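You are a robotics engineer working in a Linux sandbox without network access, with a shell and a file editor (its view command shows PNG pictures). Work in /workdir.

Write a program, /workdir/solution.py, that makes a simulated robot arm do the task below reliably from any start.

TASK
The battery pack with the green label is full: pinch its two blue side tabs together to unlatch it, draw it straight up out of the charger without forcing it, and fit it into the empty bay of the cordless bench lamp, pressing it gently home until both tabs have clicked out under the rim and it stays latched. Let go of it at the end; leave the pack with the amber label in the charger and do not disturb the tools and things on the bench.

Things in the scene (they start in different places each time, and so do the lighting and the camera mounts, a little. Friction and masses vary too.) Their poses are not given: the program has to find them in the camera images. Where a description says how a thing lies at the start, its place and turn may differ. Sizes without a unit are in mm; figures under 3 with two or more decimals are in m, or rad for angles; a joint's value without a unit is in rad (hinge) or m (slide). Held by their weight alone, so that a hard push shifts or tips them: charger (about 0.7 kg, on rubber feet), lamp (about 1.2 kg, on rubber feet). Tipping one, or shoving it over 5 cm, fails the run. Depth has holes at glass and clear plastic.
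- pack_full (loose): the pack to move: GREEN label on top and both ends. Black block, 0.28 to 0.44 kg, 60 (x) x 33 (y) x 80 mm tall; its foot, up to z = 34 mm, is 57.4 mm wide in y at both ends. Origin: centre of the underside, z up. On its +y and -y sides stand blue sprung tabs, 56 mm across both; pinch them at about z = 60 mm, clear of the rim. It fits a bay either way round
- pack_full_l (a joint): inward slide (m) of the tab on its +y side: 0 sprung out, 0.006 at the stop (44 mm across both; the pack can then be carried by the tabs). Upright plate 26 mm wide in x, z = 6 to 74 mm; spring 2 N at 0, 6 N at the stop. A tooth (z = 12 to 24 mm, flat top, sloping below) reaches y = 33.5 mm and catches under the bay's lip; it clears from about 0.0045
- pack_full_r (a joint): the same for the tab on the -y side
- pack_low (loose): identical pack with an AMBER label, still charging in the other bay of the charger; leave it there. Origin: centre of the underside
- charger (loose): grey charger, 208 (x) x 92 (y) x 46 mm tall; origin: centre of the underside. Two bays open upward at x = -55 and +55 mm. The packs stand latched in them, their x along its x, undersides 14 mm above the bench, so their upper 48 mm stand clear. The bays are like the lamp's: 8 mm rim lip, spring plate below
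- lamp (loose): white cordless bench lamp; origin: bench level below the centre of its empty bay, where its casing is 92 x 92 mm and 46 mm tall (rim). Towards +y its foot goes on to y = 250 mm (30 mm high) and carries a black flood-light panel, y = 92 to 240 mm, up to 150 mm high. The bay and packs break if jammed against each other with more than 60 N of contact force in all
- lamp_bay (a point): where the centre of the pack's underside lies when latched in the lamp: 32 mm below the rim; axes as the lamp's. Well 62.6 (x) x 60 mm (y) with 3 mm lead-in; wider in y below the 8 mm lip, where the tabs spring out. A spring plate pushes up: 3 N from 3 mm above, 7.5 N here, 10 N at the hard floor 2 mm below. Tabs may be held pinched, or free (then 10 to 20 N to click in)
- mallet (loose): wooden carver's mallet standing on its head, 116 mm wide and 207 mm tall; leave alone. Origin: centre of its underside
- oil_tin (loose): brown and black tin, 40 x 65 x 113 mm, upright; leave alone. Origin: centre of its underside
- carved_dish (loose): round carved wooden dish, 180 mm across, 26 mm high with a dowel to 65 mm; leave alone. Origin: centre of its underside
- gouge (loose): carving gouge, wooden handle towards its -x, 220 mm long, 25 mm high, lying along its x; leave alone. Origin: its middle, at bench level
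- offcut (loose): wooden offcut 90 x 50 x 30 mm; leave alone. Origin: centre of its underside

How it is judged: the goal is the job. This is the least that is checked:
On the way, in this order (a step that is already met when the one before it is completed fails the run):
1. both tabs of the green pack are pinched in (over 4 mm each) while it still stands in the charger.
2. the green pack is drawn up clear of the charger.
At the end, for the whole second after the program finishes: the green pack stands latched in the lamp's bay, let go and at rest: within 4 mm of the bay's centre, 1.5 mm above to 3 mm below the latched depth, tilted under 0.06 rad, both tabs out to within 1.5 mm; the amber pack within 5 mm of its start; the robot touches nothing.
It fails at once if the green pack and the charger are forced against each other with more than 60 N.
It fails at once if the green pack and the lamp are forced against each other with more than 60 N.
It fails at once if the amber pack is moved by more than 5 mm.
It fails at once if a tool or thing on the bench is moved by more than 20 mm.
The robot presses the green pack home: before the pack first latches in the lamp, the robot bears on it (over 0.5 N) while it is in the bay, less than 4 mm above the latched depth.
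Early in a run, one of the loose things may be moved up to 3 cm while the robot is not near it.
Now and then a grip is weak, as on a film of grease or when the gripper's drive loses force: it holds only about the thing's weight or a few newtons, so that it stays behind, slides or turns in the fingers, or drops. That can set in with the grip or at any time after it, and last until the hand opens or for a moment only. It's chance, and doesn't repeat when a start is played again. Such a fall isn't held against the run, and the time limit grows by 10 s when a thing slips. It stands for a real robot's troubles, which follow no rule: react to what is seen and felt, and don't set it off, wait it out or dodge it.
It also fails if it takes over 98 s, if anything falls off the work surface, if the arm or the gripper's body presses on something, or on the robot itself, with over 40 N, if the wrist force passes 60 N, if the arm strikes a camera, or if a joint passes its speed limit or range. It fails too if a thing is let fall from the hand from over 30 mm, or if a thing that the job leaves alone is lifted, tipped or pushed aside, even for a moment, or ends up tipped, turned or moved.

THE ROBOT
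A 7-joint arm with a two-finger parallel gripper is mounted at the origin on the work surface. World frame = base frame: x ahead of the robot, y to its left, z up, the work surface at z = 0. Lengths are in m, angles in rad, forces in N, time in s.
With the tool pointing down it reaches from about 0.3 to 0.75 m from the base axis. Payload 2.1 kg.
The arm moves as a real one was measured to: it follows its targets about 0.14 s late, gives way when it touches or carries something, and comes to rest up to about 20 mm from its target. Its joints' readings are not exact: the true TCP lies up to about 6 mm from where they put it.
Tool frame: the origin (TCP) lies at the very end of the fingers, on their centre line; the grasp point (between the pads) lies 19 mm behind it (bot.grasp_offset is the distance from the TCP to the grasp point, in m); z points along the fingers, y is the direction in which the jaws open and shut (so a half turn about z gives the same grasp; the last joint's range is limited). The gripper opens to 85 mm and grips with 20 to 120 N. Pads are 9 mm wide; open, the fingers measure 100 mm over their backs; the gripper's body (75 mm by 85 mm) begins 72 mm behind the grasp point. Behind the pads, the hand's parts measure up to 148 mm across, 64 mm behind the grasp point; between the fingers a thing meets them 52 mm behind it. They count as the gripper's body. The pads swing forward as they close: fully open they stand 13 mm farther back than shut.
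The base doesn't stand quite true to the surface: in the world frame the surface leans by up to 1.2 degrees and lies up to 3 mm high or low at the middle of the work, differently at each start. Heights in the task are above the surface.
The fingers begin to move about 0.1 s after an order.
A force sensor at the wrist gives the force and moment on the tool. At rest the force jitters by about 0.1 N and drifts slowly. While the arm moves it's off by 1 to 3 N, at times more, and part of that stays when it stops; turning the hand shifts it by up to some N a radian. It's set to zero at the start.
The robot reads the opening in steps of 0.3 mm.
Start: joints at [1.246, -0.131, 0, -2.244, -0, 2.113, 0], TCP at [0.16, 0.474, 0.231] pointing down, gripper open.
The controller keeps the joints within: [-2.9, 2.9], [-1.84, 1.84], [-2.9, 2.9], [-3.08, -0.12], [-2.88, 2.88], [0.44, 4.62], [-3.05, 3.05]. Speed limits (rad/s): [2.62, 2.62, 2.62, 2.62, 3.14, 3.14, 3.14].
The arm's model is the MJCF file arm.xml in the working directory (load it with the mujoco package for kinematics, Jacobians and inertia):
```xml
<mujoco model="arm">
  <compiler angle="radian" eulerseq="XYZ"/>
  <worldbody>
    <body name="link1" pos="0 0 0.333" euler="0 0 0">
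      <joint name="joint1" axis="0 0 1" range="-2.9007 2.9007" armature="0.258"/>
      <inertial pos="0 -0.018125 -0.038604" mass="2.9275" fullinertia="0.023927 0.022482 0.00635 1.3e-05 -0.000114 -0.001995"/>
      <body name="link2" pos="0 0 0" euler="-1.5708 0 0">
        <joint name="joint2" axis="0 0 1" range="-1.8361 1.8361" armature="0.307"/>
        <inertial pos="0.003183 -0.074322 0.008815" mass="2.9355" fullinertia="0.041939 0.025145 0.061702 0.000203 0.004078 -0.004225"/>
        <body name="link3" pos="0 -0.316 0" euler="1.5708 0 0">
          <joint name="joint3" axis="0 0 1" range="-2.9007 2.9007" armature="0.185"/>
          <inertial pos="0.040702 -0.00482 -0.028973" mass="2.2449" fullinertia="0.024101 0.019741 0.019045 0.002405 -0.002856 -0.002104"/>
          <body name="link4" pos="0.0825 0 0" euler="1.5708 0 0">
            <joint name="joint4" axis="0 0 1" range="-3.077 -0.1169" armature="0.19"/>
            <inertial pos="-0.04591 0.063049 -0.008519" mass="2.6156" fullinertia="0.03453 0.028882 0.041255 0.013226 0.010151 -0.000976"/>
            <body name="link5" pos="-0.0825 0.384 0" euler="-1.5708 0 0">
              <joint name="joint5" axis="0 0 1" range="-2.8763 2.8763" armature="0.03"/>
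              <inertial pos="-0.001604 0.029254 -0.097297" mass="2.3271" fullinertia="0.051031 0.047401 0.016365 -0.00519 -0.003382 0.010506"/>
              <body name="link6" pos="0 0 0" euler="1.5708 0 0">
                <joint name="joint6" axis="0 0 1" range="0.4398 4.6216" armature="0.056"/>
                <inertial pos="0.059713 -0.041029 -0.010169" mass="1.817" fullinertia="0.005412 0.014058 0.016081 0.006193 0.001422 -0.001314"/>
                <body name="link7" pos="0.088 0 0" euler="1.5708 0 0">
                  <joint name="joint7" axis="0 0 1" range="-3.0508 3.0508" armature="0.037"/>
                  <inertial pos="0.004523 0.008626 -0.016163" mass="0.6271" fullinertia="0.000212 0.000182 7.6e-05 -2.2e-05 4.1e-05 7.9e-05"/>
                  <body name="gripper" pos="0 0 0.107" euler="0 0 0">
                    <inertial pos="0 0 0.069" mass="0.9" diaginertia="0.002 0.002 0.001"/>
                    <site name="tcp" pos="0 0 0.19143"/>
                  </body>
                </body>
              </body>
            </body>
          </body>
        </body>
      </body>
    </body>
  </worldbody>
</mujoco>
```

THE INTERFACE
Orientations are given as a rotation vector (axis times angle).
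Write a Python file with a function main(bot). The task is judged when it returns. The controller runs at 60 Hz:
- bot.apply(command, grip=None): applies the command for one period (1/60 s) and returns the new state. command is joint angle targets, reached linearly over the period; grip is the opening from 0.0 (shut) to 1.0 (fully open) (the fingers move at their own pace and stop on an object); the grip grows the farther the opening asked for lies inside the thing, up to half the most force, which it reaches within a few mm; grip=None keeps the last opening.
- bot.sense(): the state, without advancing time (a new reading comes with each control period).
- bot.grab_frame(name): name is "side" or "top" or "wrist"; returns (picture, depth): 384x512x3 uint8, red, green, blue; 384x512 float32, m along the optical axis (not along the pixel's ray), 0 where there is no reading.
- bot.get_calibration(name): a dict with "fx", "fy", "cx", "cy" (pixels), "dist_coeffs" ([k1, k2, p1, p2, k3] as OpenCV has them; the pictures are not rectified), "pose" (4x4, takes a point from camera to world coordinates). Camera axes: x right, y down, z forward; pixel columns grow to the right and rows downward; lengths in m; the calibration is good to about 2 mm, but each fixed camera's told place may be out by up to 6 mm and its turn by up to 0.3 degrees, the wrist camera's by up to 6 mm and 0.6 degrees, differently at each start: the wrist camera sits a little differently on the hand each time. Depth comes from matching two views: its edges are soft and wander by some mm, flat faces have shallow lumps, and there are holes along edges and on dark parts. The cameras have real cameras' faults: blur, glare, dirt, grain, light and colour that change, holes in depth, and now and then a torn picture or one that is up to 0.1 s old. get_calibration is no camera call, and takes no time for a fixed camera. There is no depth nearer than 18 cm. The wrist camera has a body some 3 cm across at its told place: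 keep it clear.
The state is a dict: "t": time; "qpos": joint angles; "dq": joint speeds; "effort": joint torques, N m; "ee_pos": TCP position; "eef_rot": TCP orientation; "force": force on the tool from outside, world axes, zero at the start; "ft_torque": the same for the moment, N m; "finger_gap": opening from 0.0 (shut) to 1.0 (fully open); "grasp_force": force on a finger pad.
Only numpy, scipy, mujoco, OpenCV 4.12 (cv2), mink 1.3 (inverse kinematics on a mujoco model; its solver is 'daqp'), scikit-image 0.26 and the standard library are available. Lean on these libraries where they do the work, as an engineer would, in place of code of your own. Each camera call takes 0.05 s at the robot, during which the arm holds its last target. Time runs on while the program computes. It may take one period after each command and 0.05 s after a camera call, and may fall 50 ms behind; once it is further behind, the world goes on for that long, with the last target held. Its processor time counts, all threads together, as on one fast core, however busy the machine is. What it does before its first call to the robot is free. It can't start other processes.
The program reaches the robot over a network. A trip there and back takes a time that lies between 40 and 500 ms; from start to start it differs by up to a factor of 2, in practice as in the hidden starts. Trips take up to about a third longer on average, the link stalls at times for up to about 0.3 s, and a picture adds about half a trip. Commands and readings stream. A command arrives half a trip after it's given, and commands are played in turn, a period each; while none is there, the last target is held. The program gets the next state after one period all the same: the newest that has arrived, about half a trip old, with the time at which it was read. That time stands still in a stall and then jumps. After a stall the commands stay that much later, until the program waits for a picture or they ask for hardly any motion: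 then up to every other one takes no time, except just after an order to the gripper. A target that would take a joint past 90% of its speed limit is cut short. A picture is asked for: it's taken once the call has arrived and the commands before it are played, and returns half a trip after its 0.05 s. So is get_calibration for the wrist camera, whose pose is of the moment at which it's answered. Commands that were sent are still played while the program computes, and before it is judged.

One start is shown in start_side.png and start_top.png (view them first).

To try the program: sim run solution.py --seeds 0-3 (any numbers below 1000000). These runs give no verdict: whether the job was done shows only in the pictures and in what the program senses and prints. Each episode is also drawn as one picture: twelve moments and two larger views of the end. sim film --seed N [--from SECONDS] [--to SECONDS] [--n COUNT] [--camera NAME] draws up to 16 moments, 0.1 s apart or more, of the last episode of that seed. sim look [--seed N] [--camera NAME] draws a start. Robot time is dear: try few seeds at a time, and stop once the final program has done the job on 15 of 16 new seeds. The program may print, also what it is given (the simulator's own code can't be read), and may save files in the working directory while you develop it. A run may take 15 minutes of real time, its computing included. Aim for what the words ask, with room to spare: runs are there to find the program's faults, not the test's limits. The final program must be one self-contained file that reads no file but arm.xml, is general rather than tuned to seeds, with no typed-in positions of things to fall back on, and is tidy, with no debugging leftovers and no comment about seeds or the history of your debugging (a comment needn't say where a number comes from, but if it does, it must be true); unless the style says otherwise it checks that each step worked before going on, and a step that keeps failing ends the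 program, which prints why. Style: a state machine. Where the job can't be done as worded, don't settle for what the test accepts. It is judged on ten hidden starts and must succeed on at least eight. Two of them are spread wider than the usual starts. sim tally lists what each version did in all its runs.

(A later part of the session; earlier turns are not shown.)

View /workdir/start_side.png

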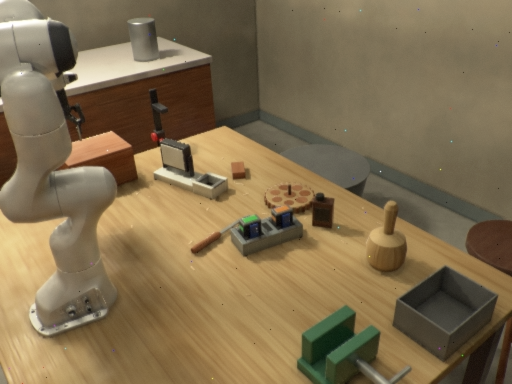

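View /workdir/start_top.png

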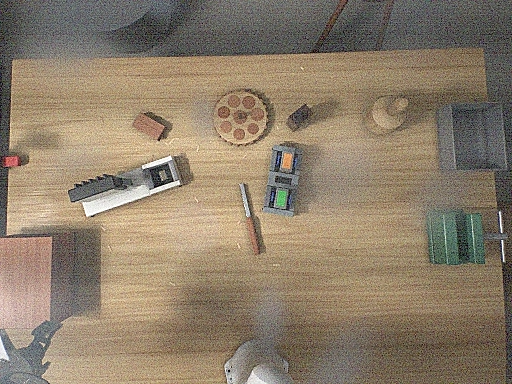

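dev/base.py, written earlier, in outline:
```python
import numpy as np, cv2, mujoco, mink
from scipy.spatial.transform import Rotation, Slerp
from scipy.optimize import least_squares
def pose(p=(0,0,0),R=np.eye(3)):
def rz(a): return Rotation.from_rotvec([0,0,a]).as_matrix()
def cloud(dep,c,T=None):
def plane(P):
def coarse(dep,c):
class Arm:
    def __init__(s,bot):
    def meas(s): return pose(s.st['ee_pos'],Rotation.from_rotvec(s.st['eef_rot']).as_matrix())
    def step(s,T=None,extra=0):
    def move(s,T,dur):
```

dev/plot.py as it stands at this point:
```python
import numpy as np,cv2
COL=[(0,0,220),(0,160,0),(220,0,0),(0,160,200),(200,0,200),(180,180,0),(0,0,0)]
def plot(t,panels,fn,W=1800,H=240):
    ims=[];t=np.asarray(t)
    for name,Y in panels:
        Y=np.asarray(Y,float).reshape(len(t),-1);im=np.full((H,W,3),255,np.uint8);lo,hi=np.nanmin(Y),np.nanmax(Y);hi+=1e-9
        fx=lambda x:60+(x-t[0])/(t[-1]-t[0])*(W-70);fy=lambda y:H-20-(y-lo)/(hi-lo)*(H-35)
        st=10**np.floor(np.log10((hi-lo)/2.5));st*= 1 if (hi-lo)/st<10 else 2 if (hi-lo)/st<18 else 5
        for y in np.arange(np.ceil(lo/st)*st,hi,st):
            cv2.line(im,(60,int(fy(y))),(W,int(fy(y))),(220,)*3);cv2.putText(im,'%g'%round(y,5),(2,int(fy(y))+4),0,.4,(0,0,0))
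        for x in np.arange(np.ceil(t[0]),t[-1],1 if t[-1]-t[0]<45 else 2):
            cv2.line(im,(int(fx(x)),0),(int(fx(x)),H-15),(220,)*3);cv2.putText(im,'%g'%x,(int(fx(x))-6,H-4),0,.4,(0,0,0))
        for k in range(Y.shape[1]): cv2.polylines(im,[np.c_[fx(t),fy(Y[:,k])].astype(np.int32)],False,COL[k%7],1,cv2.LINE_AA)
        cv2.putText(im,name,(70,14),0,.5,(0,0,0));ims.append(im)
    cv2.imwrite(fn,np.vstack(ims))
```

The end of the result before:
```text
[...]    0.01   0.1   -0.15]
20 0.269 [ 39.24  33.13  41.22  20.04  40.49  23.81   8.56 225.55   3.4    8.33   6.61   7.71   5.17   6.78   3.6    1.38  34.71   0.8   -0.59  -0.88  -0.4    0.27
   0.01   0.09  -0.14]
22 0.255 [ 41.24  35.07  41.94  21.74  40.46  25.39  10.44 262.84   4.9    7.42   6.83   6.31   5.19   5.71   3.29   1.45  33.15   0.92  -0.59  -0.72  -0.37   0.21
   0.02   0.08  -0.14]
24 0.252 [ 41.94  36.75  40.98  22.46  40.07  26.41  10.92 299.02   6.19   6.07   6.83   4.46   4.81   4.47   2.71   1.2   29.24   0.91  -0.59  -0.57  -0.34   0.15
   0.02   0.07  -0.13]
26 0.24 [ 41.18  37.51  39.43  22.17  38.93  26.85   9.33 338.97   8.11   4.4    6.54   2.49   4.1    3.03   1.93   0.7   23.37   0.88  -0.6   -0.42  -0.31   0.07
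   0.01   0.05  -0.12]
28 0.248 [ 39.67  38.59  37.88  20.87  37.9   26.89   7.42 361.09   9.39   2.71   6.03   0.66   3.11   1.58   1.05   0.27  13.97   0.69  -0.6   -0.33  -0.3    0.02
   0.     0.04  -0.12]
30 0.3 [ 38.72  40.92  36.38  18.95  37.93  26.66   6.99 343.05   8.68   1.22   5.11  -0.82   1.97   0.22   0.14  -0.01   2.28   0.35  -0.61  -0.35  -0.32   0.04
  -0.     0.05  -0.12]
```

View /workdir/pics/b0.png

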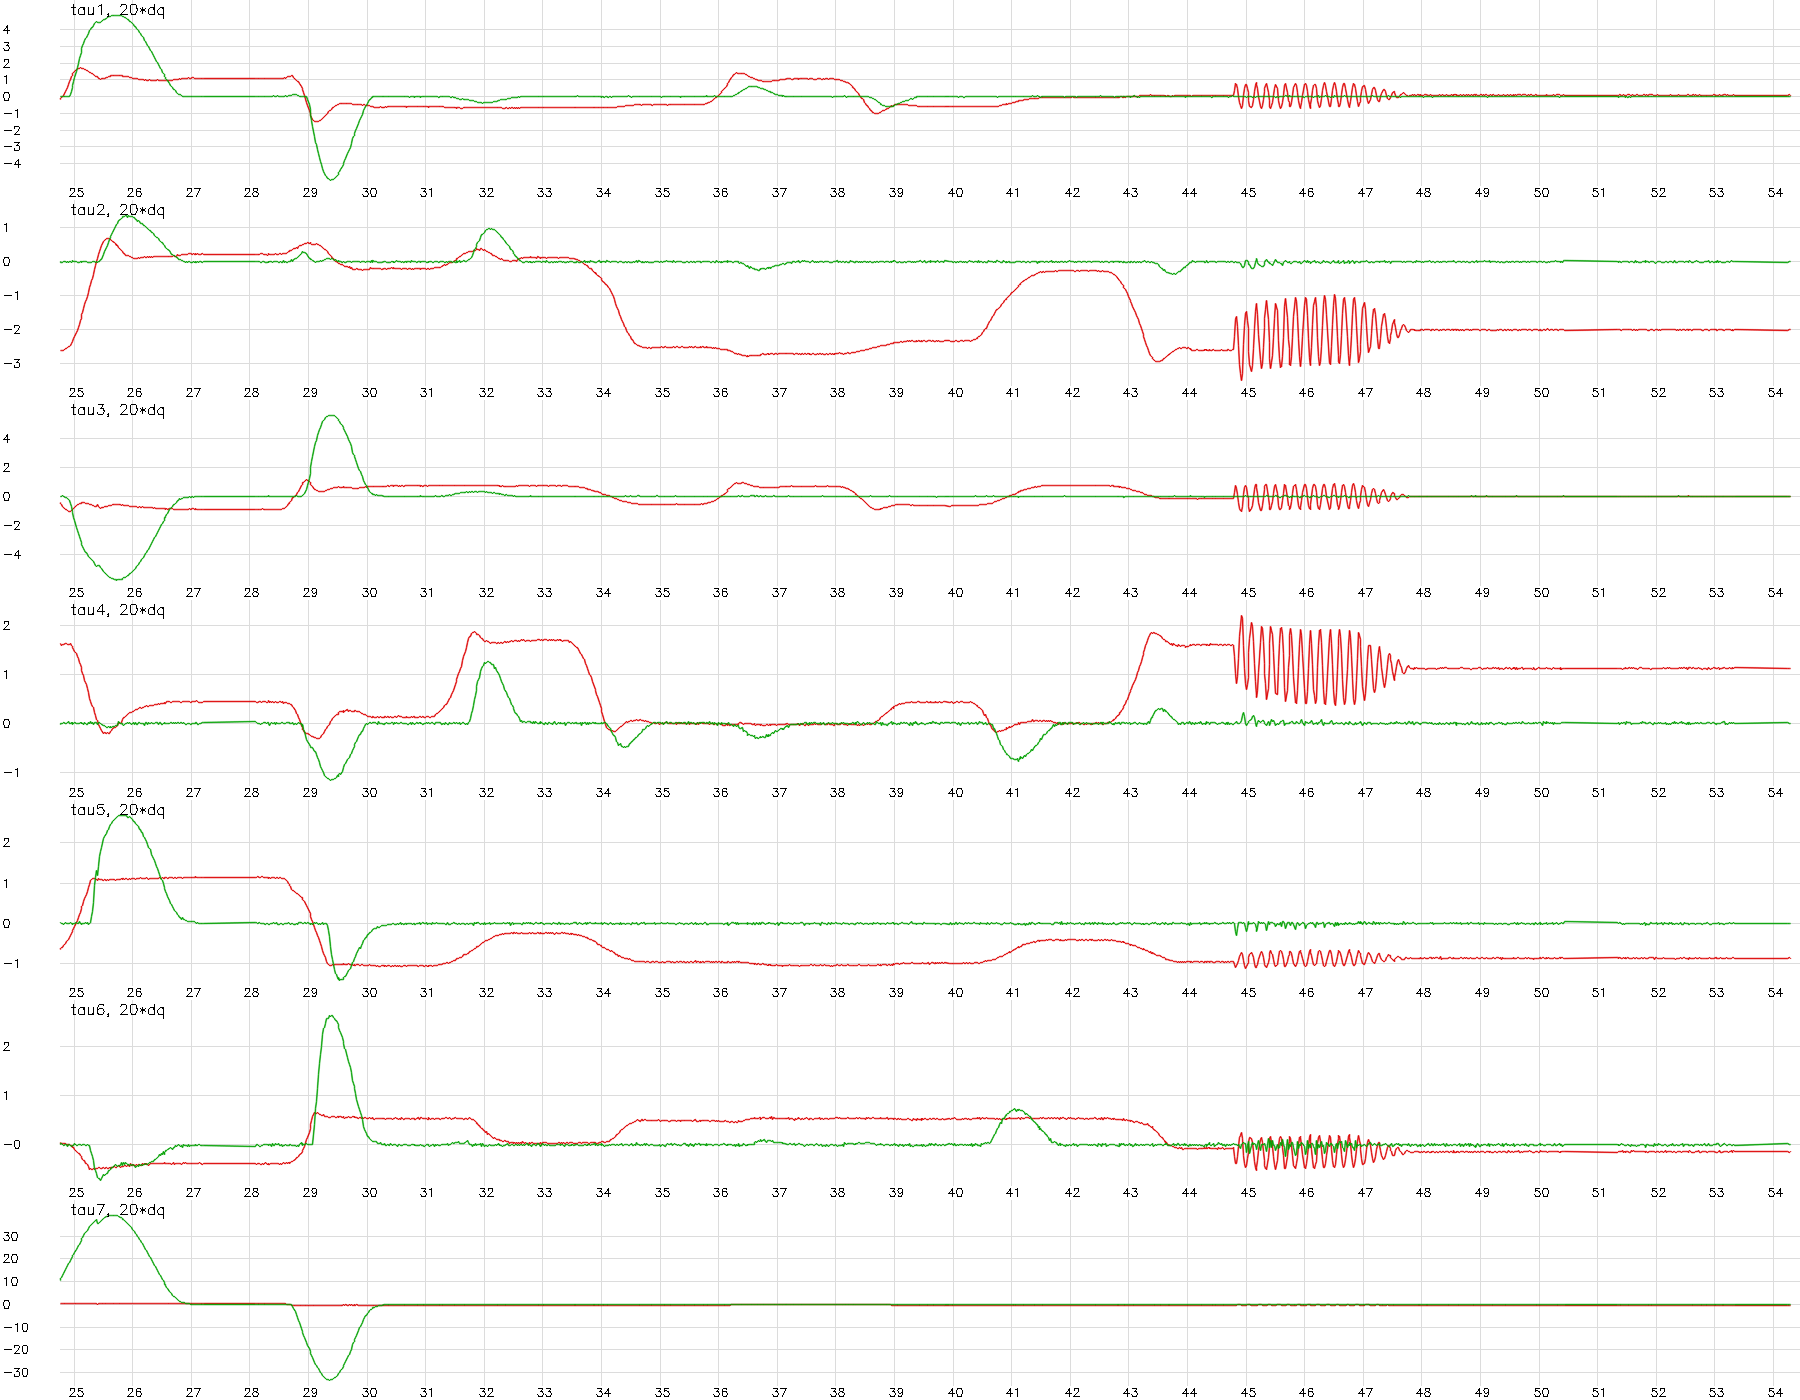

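```bash
cd /workdir; cat > dev/id2.py <<'E'
import sys,time,pickle;sys.path.insert(0,'dev')
from base import *;from plot import plot
np.set_printoptions(precision=2,suppress=True,linewidth=160)
m=mujoco.MjModel.from_xml_path('arm.xml');D=mujoco.MjData(m)
for i in range(2):
    d=pickle.load(open(f'data/p1_{i}.pkl','rb'));L=d['log'];g=lambda k:np.array([l[k] for l in L])
    t=g('t');q=g('qpos');dq=g('dq');cmd=g('cmd');ef=g('effort')
    ks=[k for k in range(45,len(t)) if abs(cmd[k-40]-cmd[k]).max()<1e-4 and abs(dq[k]).max()<.01]
    for off in (-.107,0,.05,.1,.19):
        A=[];b=[]
        for k in ks:
            D.qpos[:]=q[k];D.qvel[:]=0;mujoco.mj_forward(m,D);J=np.zeros((6,7));B=D.body('gripper');mujoco.mj_jac(m,D,J[:3],J[3:],B.xpos+off*B.xmat.reshape(3,3)[:,2],B.id)
            e=cmd[k]-q[k];A.append(np.c_[np.diag(e),J[:3].T@J[:3]@e,J[3:].T@J[3:]@e,np.eye(7)]);b.append(ef[k]-D.qfrc_bias)
        A=np.vstack(A);b=np.concatenate(b);w=np.linalg.lstsq(A,b,rcond=None)[0];print(off,np.std(A@w-b).round(3),w)
        if off==0: w0=w[9:]
    T=[];acc=np.gradient(cv2.blur(dq,(1,7)),axis=0)*60
    for k in range(len(t)):
        D.qpos[:]=q[k];D.qvel[:]=dq[k];D.qacc[:]=acc[k];mujoco.mj_inverse(m,D);T.append(ef[k]-w0-(D.qfrc_inverse-D.qfrc_constraint*0))
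    T=np.array(T)
    for j in range(7):
        p=(dq[:,j]>.015)&(dq[:,j]<.3);n=(dq[:,j]<-.015)&(dq[:,j]>-.3)
        a,b=np.median(T[p,j]),np.median(T[n,j]);print(j+1,'fric %.2f bias %.2f'%((a-b)/2,(a+b)/2),np.percentile(T[p,j],[15,85]),np.percentile(T[n,j],[15,85]))
    ims=[]
    for j in range(7):
        im=np.full((400,270,3),255,np.uint8);cv2.line(im,(0,200),(270,200),(200,)*3)
        for k in range(len(t)): cv2.circle(im,(int(135+dq[k,j]*400),int(200-T[k,j]*60)),1,(int(255*k/len(t)),0,255-int(255*k/len(t))))
        ims.append(im)
    cv2.imwrite(f'pics/c{i}.png',np.hstack(ims))
cv2.imwrite('pics/c.png',np.vstack([cv2.imread(f'pics/c{i}.png') for i in range(2)]))
E
python dev/id2.py
```

View /workdir/pics/c.png

```text
-0.107 0.254 [ 53.65  40.13  35.67  27.58  41.67  23.11  13.15 219.64   5.4    0.19  -0.29   0.19   0.58   0.02   0.04  -0.15]
0 0.221 [ 44.07  40.02  44.09  23.6   40.24  26.04  12.55 281.03   7.01   0.16  -0.13   0.19   0.47   0.03   0.09  -0.14]
0.05 0.224 [ 42.63  45.14  47.53  23.1   40.38  26.81  13.27 247.81   5.1    0.17  -0.19   0.16   0.56   0.03   0.13  -0.16]
0.1 0.234 [ 43.08  50.36  49.4   23.46  40.78  26.94  14.17 201.18   2.69   0.18  -0.28   0.13   0.68   0.02   0.16  -0.18]
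0.19 0.253 [ 45.62  56.89  50.08  24.85  41.52  26.38  15.51 129.47  -0.86   0.2   -0.43   0.09   0.85   0.02   0.19  -0.2 ]
1 fric 0.90 bias 0.05 [0.91 1.03] [-0.92 -0.77]
2 fric 1.45 bias -1.11 [0.24 0.41] [-2.65 -2.41]
3 fric 0.69 bias -0.19 [0.38 0.57] [-1.01 -0.74]
4 fric 0.84 bias 0.40 [1.19 1.31] [-0.5  -0.37]
5 fric 1.08 bias 0.02 [1.08 1.12] [-1.09 -1.05]
6 fric 0.49 bias -0.02 [0.44 0.51] [-0.54 -0.48]
7 fric 0.38 bias 0.13 [0.48 0.53] [-0.26 -0.23]
-0.107 0.226 [ 52.53  35.5   40.51  28.13  40.44  21.48  13.13 233.15   7.68  -0.61  -0.78  -0.44   0.3   -0.    -0.    -0.13]
0 0.174 [ 41.5   35.44  47.98  24.06  38.62  25.96  12.21 318.33   9.77  -0.61  -0.53  -0.37   0.14   0.01   0.04  -0.11]
0.05 0.176 [ 39.41  40.73  50.51  23.73  38.9   27.44  13.21 283.13   7.49  -0.61  -0.6   -0.42   0.24   0.02   0.09  -0.13]
0.1 0.19 [ 39.56  45.97  51.61  24.31  39.49  27.91  14.49 230.02   4.61  -0.61  -0.73  -0.48   0.39   0.02   0.13  -0.15]
0.19 0.216 [ 41.91  52.13  51.58  25.95  40.46  27.39  16.34 148.62   0.41  -0.61  -0.94  -0.57   0.59   0.01   0.17  -0.18]
1 fric 0.91 bias 0.03 [0.87 1.39] [-0.98 -0.12]
2 fric 1.43 bias -1.24 [0.03 0.29] [-2.77 -2.48]
3 fric 0.50 bias -0.12 [0.23 0.5 ] [-1.14 -0.21]
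4 fric 0.87 bias 0.49 [1.3  1.48] [-0.41 -0.23]
5 fric 1.08 bias 0.02 [1.07 1.12] [-1.08 -1.04]
6 fric 0.50 bias 0.00 [0.48 0.52] [-0.51 -0.47]
7 fric 0.38 bias 0.11 [0.46 0.5 ] [-0.29 -0.26]
```

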